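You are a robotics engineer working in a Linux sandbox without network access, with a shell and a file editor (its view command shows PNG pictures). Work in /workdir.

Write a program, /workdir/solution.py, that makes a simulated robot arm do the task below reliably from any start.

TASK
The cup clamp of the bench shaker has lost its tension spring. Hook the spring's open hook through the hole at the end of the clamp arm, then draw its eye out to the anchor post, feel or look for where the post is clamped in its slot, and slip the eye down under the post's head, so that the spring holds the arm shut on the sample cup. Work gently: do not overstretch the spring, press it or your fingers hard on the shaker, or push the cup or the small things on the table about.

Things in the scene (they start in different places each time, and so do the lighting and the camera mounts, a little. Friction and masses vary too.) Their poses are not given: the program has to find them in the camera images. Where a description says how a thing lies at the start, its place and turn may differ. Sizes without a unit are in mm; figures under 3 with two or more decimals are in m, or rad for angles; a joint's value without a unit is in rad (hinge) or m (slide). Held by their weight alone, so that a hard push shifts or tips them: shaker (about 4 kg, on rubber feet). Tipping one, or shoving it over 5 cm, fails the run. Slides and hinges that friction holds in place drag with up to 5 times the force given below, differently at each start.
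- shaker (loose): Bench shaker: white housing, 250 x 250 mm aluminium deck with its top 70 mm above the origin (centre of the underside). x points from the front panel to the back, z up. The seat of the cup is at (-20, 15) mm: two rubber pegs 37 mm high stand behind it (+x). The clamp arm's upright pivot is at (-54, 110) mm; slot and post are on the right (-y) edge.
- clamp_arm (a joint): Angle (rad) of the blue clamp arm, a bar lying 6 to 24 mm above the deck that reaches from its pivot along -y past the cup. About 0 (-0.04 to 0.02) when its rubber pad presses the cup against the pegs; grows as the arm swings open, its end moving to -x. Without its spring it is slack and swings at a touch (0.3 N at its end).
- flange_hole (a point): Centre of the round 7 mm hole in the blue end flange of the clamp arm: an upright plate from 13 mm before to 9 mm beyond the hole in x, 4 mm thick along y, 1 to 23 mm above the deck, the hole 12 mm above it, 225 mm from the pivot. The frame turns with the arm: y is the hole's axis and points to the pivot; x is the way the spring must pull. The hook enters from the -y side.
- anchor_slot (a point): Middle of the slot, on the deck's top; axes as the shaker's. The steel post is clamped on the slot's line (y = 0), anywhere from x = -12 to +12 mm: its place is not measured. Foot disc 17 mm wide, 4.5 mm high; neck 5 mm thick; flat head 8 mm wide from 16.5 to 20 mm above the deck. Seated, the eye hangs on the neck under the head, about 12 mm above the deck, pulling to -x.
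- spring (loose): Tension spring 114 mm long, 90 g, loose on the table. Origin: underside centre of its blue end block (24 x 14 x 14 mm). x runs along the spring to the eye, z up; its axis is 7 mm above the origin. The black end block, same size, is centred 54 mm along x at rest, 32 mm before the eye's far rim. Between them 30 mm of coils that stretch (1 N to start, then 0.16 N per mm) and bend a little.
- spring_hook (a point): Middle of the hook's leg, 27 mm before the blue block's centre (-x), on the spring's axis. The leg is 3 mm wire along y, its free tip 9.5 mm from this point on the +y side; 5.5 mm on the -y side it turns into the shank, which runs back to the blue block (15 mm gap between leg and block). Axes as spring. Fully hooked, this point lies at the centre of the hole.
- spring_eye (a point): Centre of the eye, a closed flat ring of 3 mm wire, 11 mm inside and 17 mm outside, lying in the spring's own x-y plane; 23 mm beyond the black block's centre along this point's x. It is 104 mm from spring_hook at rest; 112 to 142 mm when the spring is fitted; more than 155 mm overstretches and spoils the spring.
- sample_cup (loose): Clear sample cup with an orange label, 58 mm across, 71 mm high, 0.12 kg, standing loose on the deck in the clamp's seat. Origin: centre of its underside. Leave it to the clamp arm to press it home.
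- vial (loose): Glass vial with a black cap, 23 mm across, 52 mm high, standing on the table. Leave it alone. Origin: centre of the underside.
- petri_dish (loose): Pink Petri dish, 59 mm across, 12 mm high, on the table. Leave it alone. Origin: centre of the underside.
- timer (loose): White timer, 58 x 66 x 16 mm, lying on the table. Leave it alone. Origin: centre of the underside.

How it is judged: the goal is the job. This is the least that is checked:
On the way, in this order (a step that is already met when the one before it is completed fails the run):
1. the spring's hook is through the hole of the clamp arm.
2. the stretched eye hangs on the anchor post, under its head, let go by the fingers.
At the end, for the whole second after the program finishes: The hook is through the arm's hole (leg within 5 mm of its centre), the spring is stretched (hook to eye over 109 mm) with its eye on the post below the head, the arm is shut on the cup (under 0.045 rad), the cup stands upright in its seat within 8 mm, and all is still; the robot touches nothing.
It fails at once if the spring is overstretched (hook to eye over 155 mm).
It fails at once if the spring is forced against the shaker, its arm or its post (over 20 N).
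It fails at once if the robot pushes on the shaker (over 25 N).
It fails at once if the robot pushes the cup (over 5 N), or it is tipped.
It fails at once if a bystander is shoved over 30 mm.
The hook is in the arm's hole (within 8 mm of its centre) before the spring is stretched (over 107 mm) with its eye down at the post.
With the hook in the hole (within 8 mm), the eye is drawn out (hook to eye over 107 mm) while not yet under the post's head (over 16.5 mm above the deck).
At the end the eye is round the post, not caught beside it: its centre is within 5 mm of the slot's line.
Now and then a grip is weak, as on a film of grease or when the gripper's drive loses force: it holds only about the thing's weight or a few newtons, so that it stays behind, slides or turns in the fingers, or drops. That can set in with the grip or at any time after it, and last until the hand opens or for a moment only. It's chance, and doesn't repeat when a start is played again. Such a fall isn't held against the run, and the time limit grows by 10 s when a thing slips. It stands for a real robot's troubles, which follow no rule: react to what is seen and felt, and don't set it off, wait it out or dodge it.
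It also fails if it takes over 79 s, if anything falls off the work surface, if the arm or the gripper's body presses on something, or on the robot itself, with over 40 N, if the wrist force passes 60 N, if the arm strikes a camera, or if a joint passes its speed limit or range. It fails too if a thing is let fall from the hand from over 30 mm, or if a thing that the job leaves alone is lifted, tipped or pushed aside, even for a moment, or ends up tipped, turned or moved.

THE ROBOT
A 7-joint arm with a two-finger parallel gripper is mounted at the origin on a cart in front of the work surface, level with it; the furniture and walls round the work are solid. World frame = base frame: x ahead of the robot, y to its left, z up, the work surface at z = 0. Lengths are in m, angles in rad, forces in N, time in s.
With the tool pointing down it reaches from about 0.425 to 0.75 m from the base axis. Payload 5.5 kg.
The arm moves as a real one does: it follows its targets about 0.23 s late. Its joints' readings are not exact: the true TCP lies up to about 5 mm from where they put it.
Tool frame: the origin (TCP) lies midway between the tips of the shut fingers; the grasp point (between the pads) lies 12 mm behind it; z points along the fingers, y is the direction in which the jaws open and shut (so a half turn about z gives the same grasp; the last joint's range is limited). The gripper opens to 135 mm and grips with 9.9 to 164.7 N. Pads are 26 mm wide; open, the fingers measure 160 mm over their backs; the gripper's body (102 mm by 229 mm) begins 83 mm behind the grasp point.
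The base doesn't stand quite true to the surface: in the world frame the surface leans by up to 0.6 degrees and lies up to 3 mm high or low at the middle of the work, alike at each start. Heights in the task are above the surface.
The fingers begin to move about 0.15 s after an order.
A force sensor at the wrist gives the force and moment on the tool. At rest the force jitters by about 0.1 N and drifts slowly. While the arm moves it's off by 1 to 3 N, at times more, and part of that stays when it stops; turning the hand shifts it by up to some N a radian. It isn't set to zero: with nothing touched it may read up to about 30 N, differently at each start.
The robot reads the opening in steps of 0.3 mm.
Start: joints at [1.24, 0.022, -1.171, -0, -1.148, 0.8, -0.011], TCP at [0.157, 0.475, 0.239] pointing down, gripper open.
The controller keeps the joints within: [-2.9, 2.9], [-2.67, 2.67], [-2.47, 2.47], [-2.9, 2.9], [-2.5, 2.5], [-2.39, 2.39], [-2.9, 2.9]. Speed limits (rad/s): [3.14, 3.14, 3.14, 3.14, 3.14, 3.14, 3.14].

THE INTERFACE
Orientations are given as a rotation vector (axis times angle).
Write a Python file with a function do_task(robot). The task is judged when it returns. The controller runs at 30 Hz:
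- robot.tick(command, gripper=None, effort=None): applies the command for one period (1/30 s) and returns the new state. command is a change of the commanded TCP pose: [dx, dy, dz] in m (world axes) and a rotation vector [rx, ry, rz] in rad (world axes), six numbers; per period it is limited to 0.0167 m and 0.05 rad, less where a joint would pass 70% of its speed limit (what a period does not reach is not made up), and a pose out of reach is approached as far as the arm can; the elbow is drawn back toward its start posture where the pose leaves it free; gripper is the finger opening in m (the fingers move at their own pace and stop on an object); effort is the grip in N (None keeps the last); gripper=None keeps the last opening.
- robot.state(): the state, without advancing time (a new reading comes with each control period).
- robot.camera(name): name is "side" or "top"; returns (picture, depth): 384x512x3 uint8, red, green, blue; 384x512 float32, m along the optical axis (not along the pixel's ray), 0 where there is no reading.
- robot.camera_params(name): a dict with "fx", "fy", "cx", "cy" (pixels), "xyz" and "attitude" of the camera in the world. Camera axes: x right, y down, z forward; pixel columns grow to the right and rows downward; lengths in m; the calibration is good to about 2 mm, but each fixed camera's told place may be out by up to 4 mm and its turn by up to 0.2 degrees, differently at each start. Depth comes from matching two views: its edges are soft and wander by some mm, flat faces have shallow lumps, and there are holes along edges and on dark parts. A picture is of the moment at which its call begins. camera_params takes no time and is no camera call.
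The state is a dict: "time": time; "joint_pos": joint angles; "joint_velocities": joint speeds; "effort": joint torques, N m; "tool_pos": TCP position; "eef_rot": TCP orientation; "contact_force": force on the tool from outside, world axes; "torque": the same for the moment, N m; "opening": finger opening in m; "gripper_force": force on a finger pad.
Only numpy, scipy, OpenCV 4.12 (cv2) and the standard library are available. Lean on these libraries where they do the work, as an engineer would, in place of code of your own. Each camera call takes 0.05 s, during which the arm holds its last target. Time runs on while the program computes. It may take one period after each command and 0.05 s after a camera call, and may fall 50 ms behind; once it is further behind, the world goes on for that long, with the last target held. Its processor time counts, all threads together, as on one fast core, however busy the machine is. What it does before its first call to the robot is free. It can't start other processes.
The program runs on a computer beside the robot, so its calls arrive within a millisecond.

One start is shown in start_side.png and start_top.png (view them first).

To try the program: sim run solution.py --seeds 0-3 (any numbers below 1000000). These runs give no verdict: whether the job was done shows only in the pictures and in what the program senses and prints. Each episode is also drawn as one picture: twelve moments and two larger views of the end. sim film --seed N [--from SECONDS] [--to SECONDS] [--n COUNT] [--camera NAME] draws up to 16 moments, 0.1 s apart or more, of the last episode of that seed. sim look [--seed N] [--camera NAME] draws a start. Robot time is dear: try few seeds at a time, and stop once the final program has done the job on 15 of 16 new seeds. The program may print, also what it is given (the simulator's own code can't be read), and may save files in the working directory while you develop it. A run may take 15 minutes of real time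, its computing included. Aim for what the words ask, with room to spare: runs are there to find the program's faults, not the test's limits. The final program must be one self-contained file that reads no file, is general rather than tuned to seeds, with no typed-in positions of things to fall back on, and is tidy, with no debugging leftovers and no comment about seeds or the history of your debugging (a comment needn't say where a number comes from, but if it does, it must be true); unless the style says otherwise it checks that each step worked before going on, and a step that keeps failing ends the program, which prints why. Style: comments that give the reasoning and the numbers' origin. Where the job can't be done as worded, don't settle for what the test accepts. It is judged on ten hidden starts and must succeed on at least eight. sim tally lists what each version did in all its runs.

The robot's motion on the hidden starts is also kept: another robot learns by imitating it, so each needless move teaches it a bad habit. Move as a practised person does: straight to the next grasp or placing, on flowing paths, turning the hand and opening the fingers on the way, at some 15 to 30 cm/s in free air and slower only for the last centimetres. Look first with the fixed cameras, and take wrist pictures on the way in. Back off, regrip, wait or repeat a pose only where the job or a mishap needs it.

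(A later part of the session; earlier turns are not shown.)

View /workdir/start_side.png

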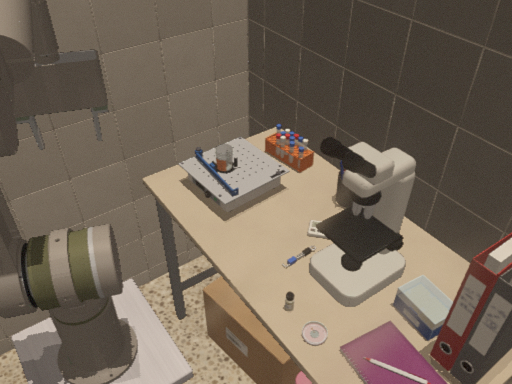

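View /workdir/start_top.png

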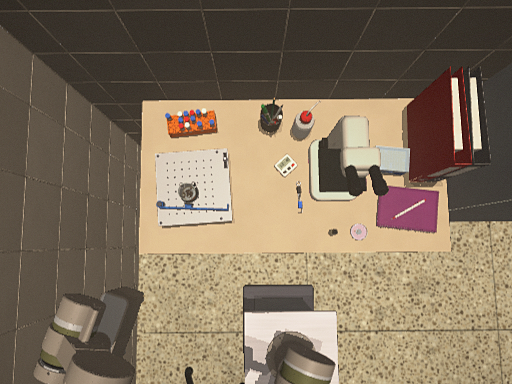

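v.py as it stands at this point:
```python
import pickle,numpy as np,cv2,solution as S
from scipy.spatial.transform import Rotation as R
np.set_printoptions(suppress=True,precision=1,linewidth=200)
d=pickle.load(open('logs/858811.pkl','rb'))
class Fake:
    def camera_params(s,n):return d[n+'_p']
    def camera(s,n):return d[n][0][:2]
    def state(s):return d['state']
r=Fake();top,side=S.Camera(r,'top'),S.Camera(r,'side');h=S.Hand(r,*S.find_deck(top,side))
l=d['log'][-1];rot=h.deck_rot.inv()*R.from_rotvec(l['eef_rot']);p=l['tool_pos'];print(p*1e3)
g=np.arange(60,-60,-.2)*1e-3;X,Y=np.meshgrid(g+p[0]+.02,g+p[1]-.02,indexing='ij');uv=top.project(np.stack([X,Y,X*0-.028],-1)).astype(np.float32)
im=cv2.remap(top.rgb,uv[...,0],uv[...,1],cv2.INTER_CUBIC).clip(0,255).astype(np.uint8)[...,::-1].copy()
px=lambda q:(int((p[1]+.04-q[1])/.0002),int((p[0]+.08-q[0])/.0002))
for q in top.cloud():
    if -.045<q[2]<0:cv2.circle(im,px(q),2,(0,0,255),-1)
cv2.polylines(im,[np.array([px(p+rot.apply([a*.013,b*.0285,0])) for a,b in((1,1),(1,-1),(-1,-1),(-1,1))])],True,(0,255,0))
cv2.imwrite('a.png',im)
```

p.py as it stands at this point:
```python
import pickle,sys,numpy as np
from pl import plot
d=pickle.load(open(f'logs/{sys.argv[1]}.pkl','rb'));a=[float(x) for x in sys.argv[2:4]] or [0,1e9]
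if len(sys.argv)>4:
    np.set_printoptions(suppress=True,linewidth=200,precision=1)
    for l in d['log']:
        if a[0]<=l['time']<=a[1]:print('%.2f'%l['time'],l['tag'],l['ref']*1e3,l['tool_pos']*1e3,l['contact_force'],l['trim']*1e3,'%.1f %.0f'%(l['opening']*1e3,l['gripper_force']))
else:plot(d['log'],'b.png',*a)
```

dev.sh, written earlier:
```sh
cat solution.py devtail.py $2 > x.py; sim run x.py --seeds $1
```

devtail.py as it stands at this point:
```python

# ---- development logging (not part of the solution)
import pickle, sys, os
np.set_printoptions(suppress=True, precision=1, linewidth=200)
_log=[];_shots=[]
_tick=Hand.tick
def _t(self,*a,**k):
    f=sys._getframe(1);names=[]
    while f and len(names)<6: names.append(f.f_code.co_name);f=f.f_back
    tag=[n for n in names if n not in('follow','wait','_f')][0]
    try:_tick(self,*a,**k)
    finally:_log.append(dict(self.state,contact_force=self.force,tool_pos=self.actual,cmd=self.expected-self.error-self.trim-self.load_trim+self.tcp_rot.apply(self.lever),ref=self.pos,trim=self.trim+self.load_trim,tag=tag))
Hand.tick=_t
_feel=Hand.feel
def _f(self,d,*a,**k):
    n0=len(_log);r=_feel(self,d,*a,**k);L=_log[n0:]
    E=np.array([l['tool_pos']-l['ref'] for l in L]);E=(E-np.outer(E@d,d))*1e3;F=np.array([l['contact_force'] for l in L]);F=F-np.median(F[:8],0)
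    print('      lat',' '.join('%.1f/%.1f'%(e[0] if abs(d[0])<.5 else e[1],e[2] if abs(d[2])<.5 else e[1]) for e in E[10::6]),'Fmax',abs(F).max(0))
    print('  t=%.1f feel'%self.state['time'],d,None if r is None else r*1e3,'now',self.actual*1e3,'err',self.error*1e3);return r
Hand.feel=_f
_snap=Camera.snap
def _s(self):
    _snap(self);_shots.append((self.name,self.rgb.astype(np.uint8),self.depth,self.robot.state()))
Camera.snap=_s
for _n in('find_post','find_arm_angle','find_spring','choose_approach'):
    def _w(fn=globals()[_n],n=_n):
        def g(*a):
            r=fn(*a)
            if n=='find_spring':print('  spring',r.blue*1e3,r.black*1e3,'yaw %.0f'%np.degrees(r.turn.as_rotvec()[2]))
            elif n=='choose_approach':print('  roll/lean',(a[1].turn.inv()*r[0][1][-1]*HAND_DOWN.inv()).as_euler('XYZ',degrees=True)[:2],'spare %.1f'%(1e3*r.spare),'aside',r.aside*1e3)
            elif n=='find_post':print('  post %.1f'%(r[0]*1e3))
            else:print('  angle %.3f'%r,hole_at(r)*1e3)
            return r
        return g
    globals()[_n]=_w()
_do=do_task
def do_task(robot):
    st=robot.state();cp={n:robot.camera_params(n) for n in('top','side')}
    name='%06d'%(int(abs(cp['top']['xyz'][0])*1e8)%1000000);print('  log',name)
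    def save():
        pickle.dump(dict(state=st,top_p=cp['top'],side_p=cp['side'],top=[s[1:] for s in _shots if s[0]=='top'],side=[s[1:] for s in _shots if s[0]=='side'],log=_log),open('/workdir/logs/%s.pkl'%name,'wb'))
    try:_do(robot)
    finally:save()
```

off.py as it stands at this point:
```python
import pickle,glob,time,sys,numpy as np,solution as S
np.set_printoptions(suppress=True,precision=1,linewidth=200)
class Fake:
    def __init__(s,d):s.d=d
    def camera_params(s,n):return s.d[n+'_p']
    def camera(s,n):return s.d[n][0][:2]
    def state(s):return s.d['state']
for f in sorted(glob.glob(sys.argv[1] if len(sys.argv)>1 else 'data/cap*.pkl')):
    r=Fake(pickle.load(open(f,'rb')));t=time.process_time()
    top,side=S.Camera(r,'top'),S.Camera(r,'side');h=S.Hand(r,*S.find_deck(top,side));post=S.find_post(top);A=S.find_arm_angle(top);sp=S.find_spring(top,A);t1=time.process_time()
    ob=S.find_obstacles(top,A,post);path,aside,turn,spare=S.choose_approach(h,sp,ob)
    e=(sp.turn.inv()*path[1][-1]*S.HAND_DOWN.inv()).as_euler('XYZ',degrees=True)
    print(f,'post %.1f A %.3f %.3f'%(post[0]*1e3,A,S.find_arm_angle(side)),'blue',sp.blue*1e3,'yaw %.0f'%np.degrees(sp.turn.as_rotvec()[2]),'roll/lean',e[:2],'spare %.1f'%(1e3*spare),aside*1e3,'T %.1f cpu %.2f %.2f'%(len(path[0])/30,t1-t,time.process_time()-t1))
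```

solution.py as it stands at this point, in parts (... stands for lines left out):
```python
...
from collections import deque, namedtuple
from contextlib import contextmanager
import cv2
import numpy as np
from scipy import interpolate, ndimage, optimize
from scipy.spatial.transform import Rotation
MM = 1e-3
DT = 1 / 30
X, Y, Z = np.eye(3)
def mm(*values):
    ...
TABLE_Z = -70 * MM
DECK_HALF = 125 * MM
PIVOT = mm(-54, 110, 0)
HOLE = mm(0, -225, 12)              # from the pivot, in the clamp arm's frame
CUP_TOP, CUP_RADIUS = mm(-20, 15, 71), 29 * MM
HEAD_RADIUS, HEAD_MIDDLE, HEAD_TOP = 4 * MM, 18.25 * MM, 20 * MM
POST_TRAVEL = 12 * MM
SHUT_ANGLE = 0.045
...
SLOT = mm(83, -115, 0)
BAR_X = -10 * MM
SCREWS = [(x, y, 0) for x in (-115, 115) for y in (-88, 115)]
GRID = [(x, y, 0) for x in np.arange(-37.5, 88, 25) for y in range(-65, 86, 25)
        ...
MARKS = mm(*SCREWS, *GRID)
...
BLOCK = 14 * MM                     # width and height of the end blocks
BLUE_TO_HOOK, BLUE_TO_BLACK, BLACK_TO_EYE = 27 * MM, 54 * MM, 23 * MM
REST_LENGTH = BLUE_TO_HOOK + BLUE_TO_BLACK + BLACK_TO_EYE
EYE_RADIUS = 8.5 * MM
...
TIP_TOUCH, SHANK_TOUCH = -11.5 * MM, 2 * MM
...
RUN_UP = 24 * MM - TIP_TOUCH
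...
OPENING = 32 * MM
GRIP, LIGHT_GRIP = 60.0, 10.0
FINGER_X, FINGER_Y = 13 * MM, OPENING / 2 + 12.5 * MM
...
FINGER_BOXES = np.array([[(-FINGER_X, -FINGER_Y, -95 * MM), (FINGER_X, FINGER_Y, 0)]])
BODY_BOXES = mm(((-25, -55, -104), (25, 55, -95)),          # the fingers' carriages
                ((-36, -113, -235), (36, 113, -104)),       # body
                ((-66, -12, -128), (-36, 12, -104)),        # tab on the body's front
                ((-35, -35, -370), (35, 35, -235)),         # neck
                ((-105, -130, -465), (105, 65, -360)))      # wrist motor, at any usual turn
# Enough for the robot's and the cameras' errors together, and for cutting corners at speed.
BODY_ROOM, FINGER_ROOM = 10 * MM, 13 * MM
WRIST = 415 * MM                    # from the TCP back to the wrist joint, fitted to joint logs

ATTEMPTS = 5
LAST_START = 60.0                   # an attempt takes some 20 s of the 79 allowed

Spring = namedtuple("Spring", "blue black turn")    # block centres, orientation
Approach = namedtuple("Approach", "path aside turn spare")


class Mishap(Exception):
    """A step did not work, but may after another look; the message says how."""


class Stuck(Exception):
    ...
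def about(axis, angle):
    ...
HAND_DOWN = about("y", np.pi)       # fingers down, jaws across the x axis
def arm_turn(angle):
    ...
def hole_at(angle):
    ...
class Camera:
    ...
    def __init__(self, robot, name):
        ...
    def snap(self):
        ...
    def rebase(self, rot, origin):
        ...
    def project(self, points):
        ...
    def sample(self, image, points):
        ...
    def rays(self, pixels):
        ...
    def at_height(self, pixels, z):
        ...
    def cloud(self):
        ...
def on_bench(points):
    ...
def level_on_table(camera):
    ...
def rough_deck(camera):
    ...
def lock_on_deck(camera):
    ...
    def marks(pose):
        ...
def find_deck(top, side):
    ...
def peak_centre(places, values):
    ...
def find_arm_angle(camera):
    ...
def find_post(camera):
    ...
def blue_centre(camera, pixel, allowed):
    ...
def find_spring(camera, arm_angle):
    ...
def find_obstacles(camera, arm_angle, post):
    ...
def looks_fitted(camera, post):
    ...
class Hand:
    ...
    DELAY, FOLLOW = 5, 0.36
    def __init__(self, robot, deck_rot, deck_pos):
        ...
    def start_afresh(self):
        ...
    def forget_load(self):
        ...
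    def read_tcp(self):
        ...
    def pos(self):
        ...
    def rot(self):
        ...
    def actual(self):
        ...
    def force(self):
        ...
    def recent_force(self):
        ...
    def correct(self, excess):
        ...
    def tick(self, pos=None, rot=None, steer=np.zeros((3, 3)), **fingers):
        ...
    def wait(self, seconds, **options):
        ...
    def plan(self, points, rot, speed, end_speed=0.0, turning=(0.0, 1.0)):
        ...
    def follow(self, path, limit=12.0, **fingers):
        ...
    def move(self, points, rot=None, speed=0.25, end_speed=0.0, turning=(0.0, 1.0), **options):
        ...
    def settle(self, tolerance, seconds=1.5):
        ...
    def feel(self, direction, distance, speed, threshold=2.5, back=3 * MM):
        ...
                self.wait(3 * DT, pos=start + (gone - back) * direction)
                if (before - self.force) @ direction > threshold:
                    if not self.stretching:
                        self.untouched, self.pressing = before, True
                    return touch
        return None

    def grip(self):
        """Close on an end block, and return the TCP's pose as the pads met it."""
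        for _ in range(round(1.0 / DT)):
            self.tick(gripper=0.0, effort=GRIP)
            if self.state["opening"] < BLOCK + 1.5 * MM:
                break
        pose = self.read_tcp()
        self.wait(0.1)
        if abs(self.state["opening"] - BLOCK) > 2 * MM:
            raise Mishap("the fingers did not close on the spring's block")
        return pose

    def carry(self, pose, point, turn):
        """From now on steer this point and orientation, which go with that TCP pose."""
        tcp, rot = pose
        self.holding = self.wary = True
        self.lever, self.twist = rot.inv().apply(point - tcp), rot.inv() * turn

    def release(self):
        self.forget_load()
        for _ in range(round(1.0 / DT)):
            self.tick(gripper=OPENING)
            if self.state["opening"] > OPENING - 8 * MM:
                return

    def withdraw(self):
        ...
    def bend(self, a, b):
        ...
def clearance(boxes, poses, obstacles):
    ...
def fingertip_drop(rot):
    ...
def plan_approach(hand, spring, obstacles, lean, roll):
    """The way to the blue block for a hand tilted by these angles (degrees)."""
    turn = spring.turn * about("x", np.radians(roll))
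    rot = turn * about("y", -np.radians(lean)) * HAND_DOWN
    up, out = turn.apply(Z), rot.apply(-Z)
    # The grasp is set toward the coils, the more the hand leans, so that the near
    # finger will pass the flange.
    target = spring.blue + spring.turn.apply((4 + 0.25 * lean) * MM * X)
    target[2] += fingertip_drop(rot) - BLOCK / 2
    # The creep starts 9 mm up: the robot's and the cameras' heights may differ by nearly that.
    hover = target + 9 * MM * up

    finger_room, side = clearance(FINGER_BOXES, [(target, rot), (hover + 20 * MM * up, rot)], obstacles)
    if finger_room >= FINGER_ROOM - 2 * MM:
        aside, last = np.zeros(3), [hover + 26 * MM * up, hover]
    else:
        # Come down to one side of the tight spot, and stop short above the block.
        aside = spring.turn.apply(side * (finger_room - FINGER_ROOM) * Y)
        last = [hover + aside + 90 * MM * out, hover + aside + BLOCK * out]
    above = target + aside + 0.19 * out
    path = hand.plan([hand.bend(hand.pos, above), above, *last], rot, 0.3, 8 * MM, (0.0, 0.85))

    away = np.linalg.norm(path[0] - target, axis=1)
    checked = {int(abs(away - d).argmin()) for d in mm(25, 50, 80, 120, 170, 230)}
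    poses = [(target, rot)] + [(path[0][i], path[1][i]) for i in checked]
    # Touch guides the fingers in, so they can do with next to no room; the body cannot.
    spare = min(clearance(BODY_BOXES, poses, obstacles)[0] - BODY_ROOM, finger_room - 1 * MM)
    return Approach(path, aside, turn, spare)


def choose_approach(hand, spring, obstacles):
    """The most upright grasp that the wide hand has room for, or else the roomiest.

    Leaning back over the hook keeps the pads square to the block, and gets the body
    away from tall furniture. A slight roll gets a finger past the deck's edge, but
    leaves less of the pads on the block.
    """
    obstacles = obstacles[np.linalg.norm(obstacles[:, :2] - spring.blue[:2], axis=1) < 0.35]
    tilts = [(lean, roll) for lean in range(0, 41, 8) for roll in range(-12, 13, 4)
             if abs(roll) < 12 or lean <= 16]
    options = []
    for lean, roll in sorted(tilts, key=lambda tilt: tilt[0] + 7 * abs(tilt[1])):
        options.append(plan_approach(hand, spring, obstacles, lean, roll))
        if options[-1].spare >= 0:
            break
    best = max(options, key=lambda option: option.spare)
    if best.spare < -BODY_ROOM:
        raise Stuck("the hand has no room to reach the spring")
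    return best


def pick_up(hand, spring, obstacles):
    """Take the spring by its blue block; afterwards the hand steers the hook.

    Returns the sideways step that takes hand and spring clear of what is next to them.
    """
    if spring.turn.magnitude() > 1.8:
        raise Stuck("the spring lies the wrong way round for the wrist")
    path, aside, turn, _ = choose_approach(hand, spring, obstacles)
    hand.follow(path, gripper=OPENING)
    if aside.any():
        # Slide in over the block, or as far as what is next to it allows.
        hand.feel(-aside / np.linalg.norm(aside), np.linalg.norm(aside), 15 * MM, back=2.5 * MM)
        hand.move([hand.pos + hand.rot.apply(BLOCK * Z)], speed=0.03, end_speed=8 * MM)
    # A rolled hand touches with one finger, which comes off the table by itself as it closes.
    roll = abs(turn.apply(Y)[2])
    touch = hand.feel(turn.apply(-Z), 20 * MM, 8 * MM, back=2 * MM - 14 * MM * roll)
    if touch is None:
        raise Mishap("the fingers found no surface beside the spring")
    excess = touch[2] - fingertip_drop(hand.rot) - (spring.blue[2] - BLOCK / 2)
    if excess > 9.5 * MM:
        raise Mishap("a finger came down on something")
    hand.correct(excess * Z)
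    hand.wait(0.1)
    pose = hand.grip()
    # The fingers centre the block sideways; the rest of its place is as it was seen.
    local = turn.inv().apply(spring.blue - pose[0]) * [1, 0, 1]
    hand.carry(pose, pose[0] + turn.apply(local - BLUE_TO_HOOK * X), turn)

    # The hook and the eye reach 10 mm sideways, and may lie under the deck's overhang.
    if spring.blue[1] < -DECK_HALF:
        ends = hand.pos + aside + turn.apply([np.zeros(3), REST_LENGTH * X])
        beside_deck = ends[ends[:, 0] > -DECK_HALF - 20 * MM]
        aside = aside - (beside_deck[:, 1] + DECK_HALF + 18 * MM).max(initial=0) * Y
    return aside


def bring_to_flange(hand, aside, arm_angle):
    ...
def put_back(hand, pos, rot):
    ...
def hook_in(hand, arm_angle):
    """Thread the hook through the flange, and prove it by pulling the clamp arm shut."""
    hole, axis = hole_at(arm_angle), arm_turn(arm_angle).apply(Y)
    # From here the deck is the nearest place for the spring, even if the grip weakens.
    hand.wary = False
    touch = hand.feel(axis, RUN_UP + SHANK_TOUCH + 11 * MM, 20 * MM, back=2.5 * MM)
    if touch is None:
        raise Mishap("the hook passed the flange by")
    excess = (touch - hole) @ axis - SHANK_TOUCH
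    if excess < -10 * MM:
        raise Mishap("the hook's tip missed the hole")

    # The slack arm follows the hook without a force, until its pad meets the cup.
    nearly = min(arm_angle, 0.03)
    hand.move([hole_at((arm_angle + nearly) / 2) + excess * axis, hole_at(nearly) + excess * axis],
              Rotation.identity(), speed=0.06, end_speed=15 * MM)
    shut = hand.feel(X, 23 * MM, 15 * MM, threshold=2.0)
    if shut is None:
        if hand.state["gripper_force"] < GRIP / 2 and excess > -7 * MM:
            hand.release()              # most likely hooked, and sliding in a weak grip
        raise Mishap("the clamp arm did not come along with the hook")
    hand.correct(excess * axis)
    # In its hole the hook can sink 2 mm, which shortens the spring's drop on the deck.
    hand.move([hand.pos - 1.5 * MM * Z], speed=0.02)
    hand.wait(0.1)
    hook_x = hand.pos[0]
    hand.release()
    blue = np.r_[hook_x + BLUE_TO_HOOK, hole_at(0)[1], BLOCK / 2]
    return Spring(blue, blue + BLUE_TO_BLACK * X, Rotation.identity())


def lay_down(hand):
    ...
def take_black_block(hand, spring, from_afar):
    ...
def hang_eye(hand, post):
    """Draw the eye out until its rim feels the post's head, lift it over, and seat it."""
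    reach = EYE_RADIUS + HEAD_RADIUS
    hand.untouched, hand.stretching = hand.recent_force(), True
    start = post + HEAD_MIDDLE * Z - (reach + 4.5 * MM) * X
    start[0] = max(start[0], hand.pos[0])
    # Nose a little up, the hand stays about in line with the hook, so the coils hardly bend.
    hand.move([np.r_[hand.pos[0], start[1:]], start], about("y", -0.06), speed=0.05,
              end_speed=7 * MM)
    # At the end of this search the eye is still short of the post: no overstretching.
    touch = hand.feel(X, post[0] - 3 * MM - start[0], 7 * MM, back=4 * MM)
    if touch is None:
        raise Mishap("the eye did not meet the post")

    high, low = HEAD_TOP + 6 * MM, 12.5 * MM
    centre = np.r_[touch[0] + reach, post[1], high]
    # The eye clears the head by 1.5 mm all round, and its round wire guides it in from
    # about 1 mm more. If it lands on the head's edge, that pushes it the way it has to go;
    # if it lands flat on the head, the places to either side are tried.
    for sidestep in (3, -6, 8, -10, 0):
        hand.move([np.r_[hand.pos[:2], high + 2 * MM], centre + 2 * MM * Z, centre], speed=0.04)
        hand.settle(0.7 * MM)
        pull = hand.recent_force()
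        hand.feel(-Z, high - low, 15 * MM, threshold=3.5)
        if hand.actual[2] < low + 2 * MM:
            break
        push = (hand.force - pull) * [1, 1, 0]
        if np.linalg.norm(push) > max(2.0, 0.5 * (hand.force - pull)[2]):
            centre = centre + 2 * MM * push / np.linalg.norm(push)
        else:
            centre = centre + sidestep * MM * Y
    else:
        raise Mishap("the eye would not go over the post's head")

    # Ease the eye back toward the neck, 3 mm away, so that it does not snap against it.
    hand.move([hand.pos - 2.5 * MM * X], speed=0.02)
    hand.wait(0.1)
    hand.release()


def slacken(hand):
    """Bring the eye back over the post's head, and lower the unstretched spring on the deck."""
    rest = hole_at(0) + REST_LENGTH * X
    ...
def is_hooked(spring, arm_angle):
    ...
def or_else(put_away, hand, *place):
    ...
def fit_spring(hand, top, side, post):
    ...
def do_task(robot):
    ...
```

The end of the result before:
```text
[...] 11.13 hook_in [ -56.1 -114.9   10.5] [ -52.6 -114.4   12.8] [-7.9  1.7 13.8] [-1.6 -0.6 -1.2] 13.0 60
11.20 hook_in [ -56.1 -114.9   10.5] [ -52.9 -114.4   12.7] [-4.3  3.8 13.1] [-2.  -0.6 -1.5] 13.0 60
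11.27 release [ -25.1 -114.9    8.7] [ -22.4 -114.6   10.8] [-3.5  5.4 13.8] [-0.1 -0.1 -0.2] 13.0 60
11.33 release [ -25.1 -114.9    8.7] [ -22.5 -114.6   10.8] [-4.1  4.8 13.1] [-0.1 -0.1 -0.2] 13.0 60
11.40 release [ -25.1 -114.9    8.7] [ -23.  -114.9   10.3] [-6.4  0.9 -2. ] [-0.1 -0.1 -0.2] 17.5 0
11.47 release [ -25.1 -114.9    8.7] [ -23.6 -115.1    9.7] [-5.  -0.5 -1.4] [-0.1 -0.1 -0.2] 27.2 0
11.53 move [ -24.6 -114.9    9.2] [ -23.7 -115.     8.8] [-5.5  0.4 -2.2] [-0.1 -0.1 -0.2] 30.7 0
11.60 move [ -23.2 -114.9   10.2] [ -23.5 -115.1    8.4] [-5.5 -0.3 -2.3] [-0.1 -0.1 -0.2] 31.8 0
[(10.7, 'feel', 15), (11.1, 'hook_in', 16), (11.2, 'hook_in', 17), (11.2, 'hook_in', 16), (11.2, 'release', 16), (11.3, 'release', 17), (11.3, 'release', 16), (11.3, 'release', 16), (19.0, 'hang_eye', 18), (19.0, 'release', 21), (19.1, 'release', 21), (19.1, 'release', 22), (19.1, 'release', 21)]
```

```bash
cd /workdir; cat > v.py <<'E'
import pickle,numpy as np,cv2,solution as S
np.set_printoptions(suppress=True,precision=0,linewidth=200)
for n in('573169','941680','147450','436526','858811'):
  d=pickle.load(open(f'logs/{n}.pkl','rb'))
  class Fake:
    def camera_params(s,n):return d[n+'_p']
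    def camera(s,n):return d[n][0][:2]
    def state(s):return d['state']
  r=Fake();top,side=S.Camera(r,'top'),S.Camera(r,'side');h=S.Hand(r,*S.find_deck(top,side));A=S.find_arm_angle(top);sp=S.find_spring(top,A);ob=S.find_obstacles(top,A,S.find_post(top))
  cl=S.clearance;rec=[]
  def c(b,p,o):
    x=cl(b,p,o);rec.append(x[0]*1e3)
    if b is S.BODY_BOXES:rec.append(cl(b,p,o[o[:,3]==0])[0]*1e3)
    return x
  S.clearance=c;print(n,h.deck_pos*1e3,'finger/body/body-vs-shaker')
  for roll in range(-12,17,4):
    s=''
    for lean in range(0,41,8):rec.clear();S.plan_approach(h,sp,ob,lean,roll);s+=' %4.0f/%3.0f/%3.0f '%tuple(np.minimum(rec,99))
    print('%4d'%roll,s)
  S.clearance=cl
E
python3 v.py; python3 p.py 147450 18.4 19.3 t| awk 'NR%2==0'
```

```text
573169 [545. 169.  74.] finger/body/body-vs-shaker
 -12   -11/-14/ 15   -11/ -8/ -2   -12/-14/-14   -12/-20/-20   -12/-20/-20   -13/-17/-17 
  -8    -7/-20/ 15   -10/-10/  3   -11/ -6/ -6   -11/-10/-10   -12/-10/-10   -12/-10/-10 
  -4    -4/-24/ 15    -6/-12/  8    -8/ -2/  1   -10/ -0/ -0   -11/ -0/ -0   -11/ -9/ -9 
   0    -0/-27/ 15    -2/-24/ 13    -4/-17/  9    -7/  9/  9    -9/  4/  4   -12/-10/-10 
   4     3/-49/ 20     1/-51/ 21    -1/-24/ 17    -3/ 12/ 12    -5/  6/  6    -8/ -8/ -8 
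   8     7/-59/ 26     5/-59/ 25     3/-22/ 20     0/ 13/ 13    -3/  8/  8    -4/ -6/ -6 
  12     9/-59/ 26     7/-59/ 29     5/-22/ 23     3/ 12/ 16     1/ 10/ 10    -2/ -4/ -4 
  16    11/-59/ 33    10/-59/ 31     8/-23/ 25     6/ 13/ 20     4/ 12/ 12     1/ -1/ -1 
941680 [564. 227.  73.] finger/body/body-vs-shaker
 -12   -12/-14/-14   -12/ -9/ -9   -12/-12/-12   -13/-12/-12   -12/-13/-13   -11/-14/-14 
  -8   -12/ -7/ -7   -13/ -5/ -5   -12/ -7/ -7   -12/ -9/ -9   -12/-12/-12   -12/-14/-14 
  -4   -12/  3/  3   -13/  1/  1   -11/ -3/ -3   -11/ -8/ -8   -10/-11/-11   -10/-13/-13 
   0    -9/ 10/ 10    -8/  5/  5    -8/ -0/ -0    -7/ -6/ -6    -7/-10/-10    -6/-12/-12 
   4    -6/  8/ 16    -5/  9/ 12    -5/  4/  4    -4/ -3/ -3    -4/ -6/ -6    -4/ -8/ -8 
   8    -2/-19/ 22    -2/-18/ 15    -2/-18/  5    -1/-11/  2    -1/ -1/ -1    -2/ -3/ -3 
  12     1/-47/ 25     1/-47/ 16     1/-46/ 10     1/-16/  7     1/  5/  5     1/  1/  1 
  16     4/-59/ 25     4/-59/ 20     4/-59/ 16     3/-21/ 13     3/ 10/ 10     3/  6/  6 
147450 [563. 228.  73.] finger/body/body-vs-shaker
 -12    30/ 13/ 15    31/  6/  6    32/ -8/ -8    33/-13/-13    33/-12/-12    33/-12/-12 
  -8    33/  6/ 18    35/  6/  7    36/ -6/ -6    36/ -6/ -6    36/ -6/ -6    36/ -7/ -7 
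  -4    37/ -2/ 20    38/ -2/  8    39/ -2/  1    39/ -2/  1    39/ -3/  0    39/ -3/ -2 
   0    41/-13/ 20    42/-13/  8    42/-13/  7    42/-13/  7    42/-12/  5    42/ -7/  2 
   4    44/-41/ 22    44/-43/ 16    44/-43/ 13    44/-35/ 13    44/-19/ 13    42/ -9/  8 
   8    47/-59/ 33    47/-59/ 27    46/-59/ 22    46/-39/ 18    45/-17/ 17    44/-12/ 12 
  12    40/-59/ 44    40/-59/ 36    41/-59/ 29    41/-41/ 28    41/-21/ 25    42/-10/ 19 
  16    32/-59/ 52    33/-59/ 48    32/-59/ 40    32/-44/ 32    32/-21/ 31    31/-15/ 27 
436526 [585. 259.  71.] finger/body/body-vs-shaker
 -12    30/ -8/ -8    33/ -3/ -3    34/  4/  4    36/ 11/ 16    37/  4/ 21    36/  1/ 25 
  -8    33/ -2/ -2    34/  1/  2    36/  1/  8    38/  1/ 15    38/ -2/ 23    37/ -5/ 30 
  -4    35/  4/  4    37/-20/  8    39/-27/ 14    39/-28/ 21    39/-28/ 29    38/-16/ 36 
   0    37/ -5/ 10    40/-31/ 15    40/-56/ 20    40/-55/ 27    40/-52/ 34    38/-25/ 41 
   4    40/-18/ 21    41/-42/ 25    41/-59/ 30    41/-59/ 36    40/-59/ 43    37/-33/ 50 
   8    41/-31/ 31    41/-54/ 36    41/-59/ 41    41/-59/ 46    39/-57/ 52    37/-49/ 58 
  12    43/-35/ 41    44/-59/ 47    42/-59/ 52    40/-59/ 57    39/-59/ 62    36/-53/ 67 
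  16    44/-37/ 44    44/-59/ 58    43/-59/ 63    41/-59/ 67    39/-59/ 70    35/-54/ 72 
858811 [551. 293.  67.] finger/body/body-vs-shaker
 -12    -1/-22/ 99    -2/-10/ 99    -2/  2/ 99    -3/ 13/ 99    -3/ 21/ 99    -4/ 17/ 99 
  -8    -1/-23/ 99    -1/-11/ 99    -1/-10/ 99    -2/ 12/ 99    -4/ 21/ 99    -4/ 16/ 99 
  -4    -1/-38/ 99    -1/-39/ 99    -0/-26/ 99    -1/ 10/ 99    -1/ 19/ 99    -3/ 16/ 99 
   0    -2/-59/ 99    -3/-58/ 99    -3/-26/ 99    -2/ 12/ 99    -1/ 21/ 99    -1/ 17/ 99 
   4    -2/-59/ 99    -4/-59/ 99    -4/-26/ 99    -3/ 14/ 99    -3/ 18/ 99    -3/ 19/ 99 
   8    -4/-59/ 99    -4/-59/ 99    -4/-31/ 99    -4/  7/ 99    -6/ 10/ 99    -5/ 16/ 99 
  12    -4/-59/ 99    -4/-59/ 99    -6/-30/ 99    -6/  1/ 99    -6/  8/ 99    -5/ 13/ 99 
  16    -6/-59/ 99    -6/-59/ 99    -6/-29/ 99    -6/ -4/ 99    -8/  3/ 99    -7/ 13/ 99 
18.43 feel [  79.4 -115.    12.5] [  79.6 -115.9   13.6] [-10.1   1.1  -2.2] [-0.5  2.9 -4.3] 13.5 60
18.50 feel [  79.4 -115.    12.5] [  79.7 -115.9   13.3] [-10.3   1.1  -2.1] [-0.5  3.  -4.4] 13.5 60
18.57 feel [  79.4 -115.    12.5] [  79.7 -115.9   13.1] [-10.2   0.9  -2.1] [-0.6  3.  -4.4] 13.5 60
18.63 move [  79.2 -115.    12.5] [  79.7 -115.9   12.9] [-10.2   1.1  -1.9] [-0.6  3.1 -4.5] 13.5 60
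18.70 move [  78.6 -115.    12.5] [  79.7 -115.9   12.8] [-10.5   1.   -2. ] [-0.6  3.2 -4.5] 13.5 60
18.77 move [  77.8 -115.    12.5] [  79.6 -115.9   12.5] [-10.2   1.2  -1.7] [-0.6  3.3 -4.5] 13.5 60
18.83 move [  77.2 -115.    12.5] [  79.3 -115.5   11.8] [-9.9  0.4 -1.6] [-0.6  3.3 -4.4] 13.5 60
18.90 move [  76.9 -115.    12.5] [  78.8 -114.7   10.2] [-10.3  -1.3  -1.4] [-0.6  3.3 -4.3] 13.5 60
18.97 hang_eye [  76.9 -115.    12.5] [  78.1 -114.     8.6] [-9.9 -1.9  1. ] [-0.6  3.2 -4. ] 13.5 60
19.03 release [  51.1 -115.     7.8] [  52.3 -113.7    3.6] [ -8.8 -11.3  16.5] [-0.1 -0.1 -0.2] 13.5 60
19.10 release [  51.1 -115.     7.8] [  52.3 -113.8    3.6] [ -8.6 -11.5  16.9] [-0.1 -0.1 -0.2] 13.5 60
19.17 release [  51.1 -115.     7.8] [  52.3 -113.6    3.6] [-5.6  1.5 -1.3] [-0.1 -0.1 -0.2] 14.2 0
19.23 release [  51.1 -115.     7.8] [  52.3 -113.6    3.6] [-6.3  0.9 -1.8] [-0.1 -0.1 -0.2] 23.1 0
19.30 move [  51.1 -115.     8.3] [  52.5 -113.5    4.2] [-4.5 -1.2 -1.8] [-0.1 -0.1 -0.2] 29.7 0
```

```bash
cd /workdir; python3 - <<'E'
s=open('solution.py').read()
def rep(a,b,n=1):
    global s
    assert s.count(a)==n,a
    s=s.replace(a,b)
def between(a,b,new):
    global s
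    i=s.index(a);j=s.index(b);s=s[:i]+new+s[j:]
rep('''    # Ease the eye back toward the neck, 3 mm away, so that it does not snap against it.
    hand.move([hand.pos - 2.5 * MM * X], speed=0.02)
    hand.wait(0.1)
''','''    # The spring itself draws the eye the last 3 mm to the neck: the loaded arm would dip
    # by several millimetres if it were reversed.
''')
between("    def grip(self):","    def carry(",'''    def grip(self):
        """Close on an end block, and return the TCP's pose as the pads met it.

        The fingers close lightly, so that nothing is wedged if they have missed it.
        """
        for _ in range(round(1.0 / DT)):
            self.tick(gripper=0.0, effort=GRIP / 3)
            if self.state["opening"] < BLOCK + 1.5 * MM:
                break
        pose = self.read_tcp()
        self.tick()
        if abs(self.state["opening"] - BLOCK) > 1.5 * MM:
            raise Mishap("the fingers did not close on the spring's block")
        for _ in range(round(0.5 / DT)):
            self.tick(effort=GRIP)
            if self.state["gripper_force"] > 0.8 * GRIP:
                return pose
        raise Mishap("the grip is too weak")

''')
rep('''    up, out = turn.apply(Z), rot.apply(-Z)
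''','''    out = rot.apply(-Z)
''')
between("    # The creep starts 9 mm up","    above = target + aside",'''
    finger_room, side = clearance(FINGER_BOXES, [(target, rot)], obstacles)
    if finger_room >= FINGER_ROOM - 2 * MM:
        aside, up = np.zeros(3), turn.apply(Z)
        last = [target + 35 * MM * up, target + HOVER * up]
    else:
        # Come down to one side of the tight spot, and stop short above the block.
        # From there only a move along the fingers keeps their distance from it.
        aside, up = spring.turn.apply(side * (finger_room - FINGER_ROOM) * Y), out / out[2]
        last = [target + aside + 0.1 * up, target + aside + (HOVER + BLOCK) * up]
''')
between("    # Touch guides the fingers in","def choose_approach",'''    body_room = clearance(BODY_BOXES, poses, obstacles)[0]
    # Touch guides the fingers in, so they can do with next to no room, but not with less.
    lack = max(0, BODY_ROOM - body_room, 2 * (1 * MM - finger_room))
    return Approach(path, aside, up, turn, lack if body_room > 0 else np.inf)


''')
rep('"path aside turn spare"','"path aside up turn lack"')
between("    tilts = [(lean, roll)","def pick_up",'''    tilts = [(lean, roll) for lean in range(0, 41, 8) for roll in range(-16, 17, 4)]
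    least, best = np.inf, None
    for lean, roll in sorted(tilts, key=lambda tilt: tilt[0] + 7 * abs(tilt[1])):
        # Beyond 8 degrees of roll the block is slow to square up, so that is a last resort.
        cost = 1.25 * MM * max(0, abs(roll) - 8)
        if cost < least:
            approach = plan_approach(hand, spring, obstacles, lean, roll)
            if cost + approach.lack < least:
                least, best = cost + approach.lack, approach
    if best is None:
        raise Stuck("the hand has no room to reach the spring")
    return best


''')
between("    path, aside, turn, _ =","    if touch is None:\n        raise Mishap(\"the fingers found",'''    path, aside, up, turn, _ = choose_approach(hand, spring, obstacles)
    hand.follow(path, gripper=OPENING)
    away = aside / max(np.linalg.norm(aside), 1e-9)
    if aside.any():
        # Slide in over the block, or as far as what is next to it allows.
        hand.feel(-away, np.linalg.norm(aside), 10 * MM, back=2 * MM)
        hand.move([hand.pos - BLOCK * up], speed=0.03, end_speed=8 * MM)
    # A rolled hand touches with one finger, which comes off the table by itself as it closes.
    back = 2 * MM - 14 * MM * abs(turn.apply(Y)[2])
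    for _ in range(3):
        touch = hand.feel(-up / np.linalg.norm(up), 2 * HOVER + 2 * MM, 8 * MM, back=back)
        push = hand.force - hand.untouched
        if touch is None or push @ away < push[2]:
            break
        hand.move([hand.pos + 1.5 * MM * away], speed=0.02)     # only a brush from the side
''')
rep("excess > 9.5 * MM","excess > 8 * MM")
rep("WRIST = 415","HOVER = 9 * MM                      # the robot's and the cameras' heights may differ by nearly this\nWRIST = 415")
open('solution.py','w').write(s)
t=open('devtail.py').read().replace("'spare %.1f'%(1e3*r.spare)","'lack %.1f'%(1e3*r.lack)");open('devtail.py','w').write(t)
t=open('off.py').read().replace("path,aside,turn,spare","path,aside,up,turn,spare");open('off.py','w').write(t)
E
OMP_NUM_THREADS=1 python3 off.py 'logs/*.pkl'; sh dev.sh 103,161,4,116 2>&1 | cut -c1-200
```

```text
logs/041890.pkl post 93.5 A 0.134 0.128 blue [-110.8 -483.8  -63. ] yaw -43 roll/lean [ -0. -16.] spare 0.0 [0. 0. 0.] T 4.0 cpu 0.22 0.08
logs/065482.pkl post 84.9 A 0.132 0.121 blue [ -61.6 -145.5  -63. ] yaw -25 roll/lean [12. -8.] spare 0.0 [ -5.1 -10.9   0. ] T 3.4 cpu 0.27 0.23
logs/107283.pkl post 89.9 A 0.131 0.124 blue [ -28.5 -302.3  -63. ] yaw 5 roll/lean [-0. -8.] spare 0.0 [0. 0. 0.] T 3.2 cpu 0.20 0.06
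logs/147450.pkl post 79.7 A 0.136 0.126 blue [  13.1 -208.8  -63. ] yaw 19 roll/lean [-8.  0.] spare 4.0 [0. 0. 0.] T 3.3 cpu 0.20 0.21
logs/280154.pkl post 94.1 A 0.143 0.136 blue [  -0.  -172.7  -63. ] yaw -12 roll/lean [0. 0.] spare 0.0 [0. 0. 0.] T 3.3 cpu 0.17 0.04
logs/436526.pkl post 72.0 A 0.140 0.134 blue [ -17.8 -208.4  -63. ] yaw 48 roll/lean [-12. -24.] spare 0.0 [0. 0. 0.] T 3.1 cpu 0.17 0.25
logs/438509.pkl post 87.4 A 0.137 0.135 blue [   2.9 -273.5  -63. ] yaw -0 roll/lean [ -0. -16.] spare 0.0 [0. 0. 0.] T 3.4 cpu 0.23 0.05
logs/471293.pkl post 72.8 A 0.146 0.150 blue [-150.8 -143.4  -63. ] yaw -9 roll/lean [ 0. -8.] spare 0.0 [-0.4 -2.4  0. ] T 3.3 cpu 0.17 0.04
logs/573169.pkl post 73.6 A 0.157 0.147 blue [   1.5 -153.6  -63. ] yaw -20 roll/lean [  8. -24.] spare 1.9 [ -4.4 -12.2   0. ] T 3.6 cpu 0.17 0.25
logs/665440.pkl post 91.6 A 0.154 0.146 blue [ -34.7 -391.9  -63. ] yaw -15 roll/lean [ 0. -8.] spare 0.0 [0. 0. 0.] T 3.5 cpu 0.18 0.04
logs/747702.pkl post 92.2 A 0.157 0.155 blue [-112.7 -250.3  -63. ] yaw 9 roll/lean [  0. -16.] spare 0.0 [0. 0. 0.] T 3.3 cpu 0.19 0.05
logs/766587.pkl post 74.6 A 0.139 0.133 blue [ -21.2 -152.5  -63. ] yaw 6 roll/lean [4. 0.] spare 0.0 [  1.2 -10.8   0. ] T 3.1 cpu 0.22 0.05
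logs/791691.pkl post 73.9 A 0.131 0.129 blue [  54.6 -181.4  -63. ] yaw 18 roll/lean [-0.  0.] spare 0.0 [0. 0. 0.] T 3.1 cpu 0.18 0.04
logs/858811.pkl post 93.4 A 0.121 0.116 blue [ -56.5 -337.2  -63. ] yaw -1 roll/lean [  0. -24.] spare 0.0 [ 0.2 11.9  0. ] T 3.4 cpu 0.26 0.07
logs/917719.pkl post 71.8 A 0.145 0.131 blue [ -75.6 -216.   -63. ] yaw 10 roll/lean [-0.  0.] spare 0.0 [0. 0. 0.] T 3.1 cpu 0.18 0.04
logs/941680.pkl post 75.1 A 0.136 0.128 blue [ -20.4 -144.8  -63. ] yaw 14 roll/lean [  4. -16.] spare 8.3 [  3.8 -15.7   0. ] T 3.2 cpu 0.16 0.18
logs/946238.pkl post 87.9 A 0.115 0.108 blue [ -72.9 -304.7  -63. ] yaw 18 roll/lean [-0.  0.] spare 0.0 [0. 0. 0.] T 3.1 cpu 0.19 0.04
logs/970951.pkl post 81.4 A 0.118 0.108 blue [   2.7 -231.8  -63. ] yaw -30 roll/lean [ -0. -24.] spare 0.0 [0. 0. 0.] T 3.7 cpu 0.16 0.07
logs/994901.pkl post 78.9 A 0.139 0.132 blue [  26.9 -274.2  -63. ] yaw -20 roll/lean [ -0. -16.] spare 0.0 [0. 0. 0.] T 3.5 cpu 0.19 0.05
seed 103: ran (22.37 s, 0.22 s of it while the program computed)
  peaks (forces smoothed over 0.04 s; joint_speed as a share of its limit): {'wrist_N': 12.9, 'joint_speed': 0.37}
  printed:
      log 573169
      post 73.6
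      angle 0.157 [ -89.2 -112.2   12. ]
      spring [   1.5 -153.6  -63. ] [  52.3 -171.9  -63. ] yaw -20
      roll/lean [  8. -24.] lack 1.9 aside [ -4.4 -12.2   0. ]
          lat -0.3/2.3 -0.3/0.9 Fmax [ 6.3 12.4  6.4]
      t=4.7 feel [ 0.3  0.9 -0. ] [  -2.8 -163.1  -37.2] now [  -2.6 -162.9  -37.3] err [0. 0. 0.]
          lat -0.3/-0.5 0.0/-0.5 0.5/0.6 0.9/0.9 1.2/0.9 0.2/0.3 0.2/0.2 0.1/0.1 Fmax [4.7 1.3 8.4]
      t=7.2 feel [ 0.4 -0.  -0.9] [   8.7 -165.5  -62.3] now [   8.8 -165.6  -62.7] err [0. 0. 0.]
          lat 1.3/1.0 0.3/0.7 -0.4/0.8 -1.0/0.9 -2.1/-0.9 -2.4/-2.4 -0.6/-0.8 -0.3/-0.1 Fmax [1.4 6.1 1.7]
      t=10.7 feel [0.2 1.  0. ] [ -89.9 -115.8   11.9] now [ -89.8 -115.4   12. ] err [ 0.   0.  -1.5]
          lat -0.1/0.7 -0.1/0.6 0.0/0.6 0.0/0.1 Fmax [3.4 1.5 2.5]
      t=12.5 feel [1. 0. 0.] [ -51.4 -120.5   12.3] now [ -50.7 -120.4   12.1] err [ 0.   0.  -1.5]
          lat 0.2/-0.0 0.1/-0.0 0.1/0.7 Fmax [9.1 3.1 4.5]
      t=16.6 feel [1. 0. 0.] [  60.  -114.9   18.7] now [  60.5 -115.    18.4] err [-0.9 -5.5 -1.5]
          lat -0.8/-0.1 0.2/-0.2 0.0/-0.2 -0.2/-0.2 Fmax [1.6 1.  0.9]
      t=19.6 feel [-0. -0. -1.] None now [  72.2 -115.    12.9] err [-0.9 -5.5 -1.5]
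      angle -0.036 [ -45.8 -114.9   12. ]
    The spring is fitted.
seed 161: ran (39.91 s, 0.28 s of it while the program computed)
  peaks (forces smoothed over 0.04 s; joint_speed as a share of its limit): {'wrist_N': 12.43, 'joint_speed': 0.39}
  printed:
      log 941680
      post 75.1
      angle 0.136 [ -84.6 -112.9   12. ]
      spring [ -20.4 -144.8  -63. ] [  32. -132.  -63.] yaw 14
      roll/lean [  4. -16.] lack 8.3 aside [  3.8 -15.7   0. ]
          lat -0.1/2.0 0.3/0.9 0.2/0.3 0.1/-0.3 -0.4/-1.0 -0.5/-1.3 Fmax [1.  3.6 3.4]
      t=4.9 feel [-0.2  1.  -0. ] [ -18.  -150.9  -42.7] now [ -18.  -150.9  -42.8] err [0. 0. 0.]
          lat 0.5/-0.6 0.6/-0.9 0.3/-0.3 0.4/-0.6 0.5/-0.9 0.5/-1.0 0.1/-0.2 Fmax [4.1 5.4 8.9]
      t=7.3 feel [ 0.3  0.1 -1. ] [ -10.7 -149.7  -65.2] now [ -10.6 -149.6  -65.4] err [0. 0. 0.]
          lat 2.3/5.7 -1.1/1.7 -2.4/-1.4 -2.3/-2.1 -0.5/-0.2 -0.0/0.5 Fmax [0.9 4.9 0.9]
      t=10.4 feel [0.1 1.  0. ] [ -86.3 -125.2   12.5] now [ -86.3 -124.9   12.4] err [ 0.   0.  -0.8]
    Attempt 1, at 14.1 s: the hook's tip missed the hole.
      angle 0.136 [ -84.6 -112.9   12. ]
      spring [  0.5 -78.6   7. ] [ 54.5 -79.5   7. ] yaw -1
      roll/lean [0. 0.] lack 0.0 aside [0. 0. 0.]
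          lat 0.5/0.3 0.5/0.4 0.5/0.4 0.2/1.0 0.2/1.0 Fmax [ 2.2  1.  13.1]
      t=23.6 feel [-0. -0. -1.] [  4.7 -77.7   2.2] now [  4.7 -77.7   2.2] err [ 0.   0.  -0.8]
          lat 1.2/4.7 -0.2/1.3 -1.3/-1.1 -0.4/-1.2 1.9/0.1 0.7/0.6 0.4/0.8 0.2/0.8 0.1/0.7 0.0/0.6 Fmax [1.  6.4 1.6]
      t=27.5 feel [0.1 1.  0. ] [ -84.  -111.    12.7] now [ -84.3 -110.8   12.6] err [0.  0.  1.4]
          lat -0.8/0.6 -0.9/0.6 0.1/0.5 0.2/0.5 0.3/0.4 Fmax [3.9 1.2 1.7]
      t=29.5 feel [1. 0. 0.] [ -48.  -114.7   12.4] now [ -47.3 -114.7   12.4] err [0.  0.  1.4]
          lat -0.2/0.1 -0.1/0.0 0.4/0.9 1.2/0.3 Fmax [8.  1.5 3.2]
      t=33.6 feel [1. 0. 0.] [  63.  -113.9   18.9] now [  63.3 -113.8   18.5] err [-0.  -0.1  1.4]
          lat 0.2/0.1 -0.5/0.5 -0.3/0.8 -0.3/0.7 Fmax [0.4 2.9 1.3]
      t=37.1 feel [-0. -0. -1.] None now [  75.2 -114.3   12.9] err [-0.  -0.1  1.4]
      angle -0.026 [ -48.  -114.9   12. ]
    The spring is fitted.
seed 4: ran (21.3 s, 0.22 s of it while the program computed)
  peaks (forces smoothed over 0.04 s; joint_speed as a share of its limit): {'wrist_N': 10.62, 'joint_speed': 0.21}
  printed:
      log 147450
      post 79.7
      angle 0.136 [ -84.6 -112.9   12. ]
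      spring [  13.1 -208.8  -63. ] [  64.  -190.8  -63. ] yaw 19
      roll/lean [-8.  0.] lack 4.0 aside [0. 0. 0.]
          lat 0.2/0.3 0.2/0.3 0.2/0.2 0.1/0.2 0.2/0.2 0.1/0.2 Fmax [ 2.7  1.  10.6]
      t=5.0 feel [ 0.  -0.1 -1. ] [  17.  -207.2  -65.3] now [  17.  -207.2  -65.4] err [0. 0. 0.]
          lat 0.8/2.8 -1.1/2.7 -2.1/-0.7 -0.1/-0.9 1.9/-0.1 0.8/0.3 0.4/0.4 0.1/0.3 0.2/0.4 0.1/0.3 Fmax [ 1.5 11.   2.6]
      t=9.1 feel [0.1 1.  0. ] [ -84.1 -108.9   12.3] now [ -84.8 -108.3   12.2] err [0.  0.  0.7]
          lat 0.3/0.3 0.5/0.3 0.5/0.3 0.5/0.2 0.4/0.1 Fmax [4.2 2.1 2.1]
      t=11.1 feel [1. 0. 0.] [ -48.5 -112.4   12.2] now [ -47.8 -112.4   12.1] err [0.  0.  0.7]
          lat -0.6/-0.2 -0.1/0.4 1.0/0.8 Fmax [8.2 3.1 3.5]
      t=15.0 feel [1. 0. 0.] [  67.  -113.9   18.8] now [  67.3 -113.7   18.4] err [0.3 2.  0.7]
          lat 0.4/-0.8 0.8/-0.7 -0.0/-0.9 -0.0/-0.8 Fmax [1.5 1.5 1.3]
      t=18.5 feel [-0. -0. -1.] None now [  79.4 -114.9   13.2] err [0.3 2.  0.7]
      angle -0.038 [ -45.6 -114.8   12. ]
    The spring is fitted.
seed 116: ran (37.74 s, 0.28 s of it while the program computed)
  peaks (forces smoothed over 0.04 s; joint_speed as a share of its limit): {'wrist_N': 52.76, 'joint_speed': 0.19}
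  printed:
      log 065482
      post 84.9
      angle 0.132 [ -83.7 -113.    12. ]
      spring [ -61.6 -145.5  -63. ] [ -12.7 -168.4  -63. ] yaw -25
      roll/lean [12. -8.] lack 0.0 aside [ -5.1 -10.9   0. ]
          lat -0.1/2.1 -0.3/0.8 -0.8/-0.1 -1.4/-1.0 -1.9/-1.7 Fmax [0.8 0.9 1.1]
      t=4.9 feel [ 0.4  0.9 -0. ] None now [ -62.7 -151.1  -40.4] err [0. 0. 0.]
          lat 3.5/-0.2 3.6/-0.2 3.6/-0.2 3.5/-0.3 3.4/-0.3 3.2/-0.4 3.1/-0.4 2.9/-0.4 2.8/-0.5 Fmax [1.5 4.8 9.1]
      t=7.7 feel [ 0.2  0.1 -1. ] [ -53.4 -148.4  -62.2] now [ -53.3 -148.4  -62.4] err [0. 0. 0.]
    Attempt 1, at 9.2 s: the hand or the spring ran into something; then the hand or the spring ran into something.
      angle 0.132 [ -83.7 -113.    12. ]
      spring [ -70.  -147.7  -63. ] [ -20.7 -169.7  -63. ] yaw -24
      roll/lean [4. 0.] lack 4.1 aside [ -5.7 -12.8   0. ]
          lat -1.0/2.1 -1.4/0.5 -2.0/-0.6 -2.5/-1.8 -1.4/-1.2 -0.1/-0.1 Fmax [1.8 7.2 1.7]
      t=19.1 feel [ 0.4  0.9 -0. ] [ -68.1 -153.3  -45.1] now [ -68.3 -153.   -45. ] err [0.  0.  0.1]
          lat -0.8/-0.2 -0.8/-0.2 -0.8/-0.2 -0.8/-0.2 -0.9/-0.2 -0.6/-0.2 -1.3/-0.5 -0.7/-0.7 -0.6/-0.8 -0.6/0.6 -0.5/0.8 Fmax [ 2.2  2.9 11.4]
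      t=22.2 feel [ 0.   0.1 -1. ] [ -68.9 -152.9  -67. ] now [ -68.8 -152.9  -67.1] err [0.  0.  0.1]
          lat -1.4/0.7 -0.8/0.6 -0.6/0.6 -0.4/0.5 -0.4/0.5 -0.3/0.4 -0.3/0.4 -0.2/0.4 -0.2/0.3 -0.3/0.3 Fmax [0.7 6.2 0.9]
      t=25.9 feel [0.1 1.  0. ] [ -83.5 -110.3   12.3] now [ -83.5 -110.    12.2] err [0.  0.  1.2]
          lat -0.7/0.3 -0.2/0.2 -0.0/0.3 0.2/0.2 0.2/0.1 Fmax [3.5 1.9 1.5]
      t=27.9 feel [1. 0. 0.] [ -47.7 -113.9   12.2] now [ -47.1 -113.9   12.1] err [0.  0.  1.2]
          lat -0.9/0.3 -0.2/0.8 0.4/0.5 Fmax [6.5 4.2 2.5]
      t=32.0 feel [1. 0. 0.] [  72.8 -114.6   18.8] now [  73.2 -114.6   18.5] err [0.1 0.8 1.2]
          lat 0.0/-0.5 0.5/-0.5 -0.2/-0.5 0.0/-0.5 0.1/-0.6 Fmax [0.8 0.4 1.1]
      t=34.9 feel [-0. -0. -1.] None now [  85.5 -115.6   13.1] err [0.1 0.8 1.2]
      angle -0.029 [ -47.4 -114.9   12. ]
    The spring is fitted.
seed 4 drawn, picture: /workdir/pics/film_43_4.png
seed 103 drawn, picture: /workdir/pics/film_43_103.png
seed 116 drawn, picture: /workdir/pics/film_43_116.png
seed 161 drawn, picture: /workdir/pics/film_43_161.png
4 run
```

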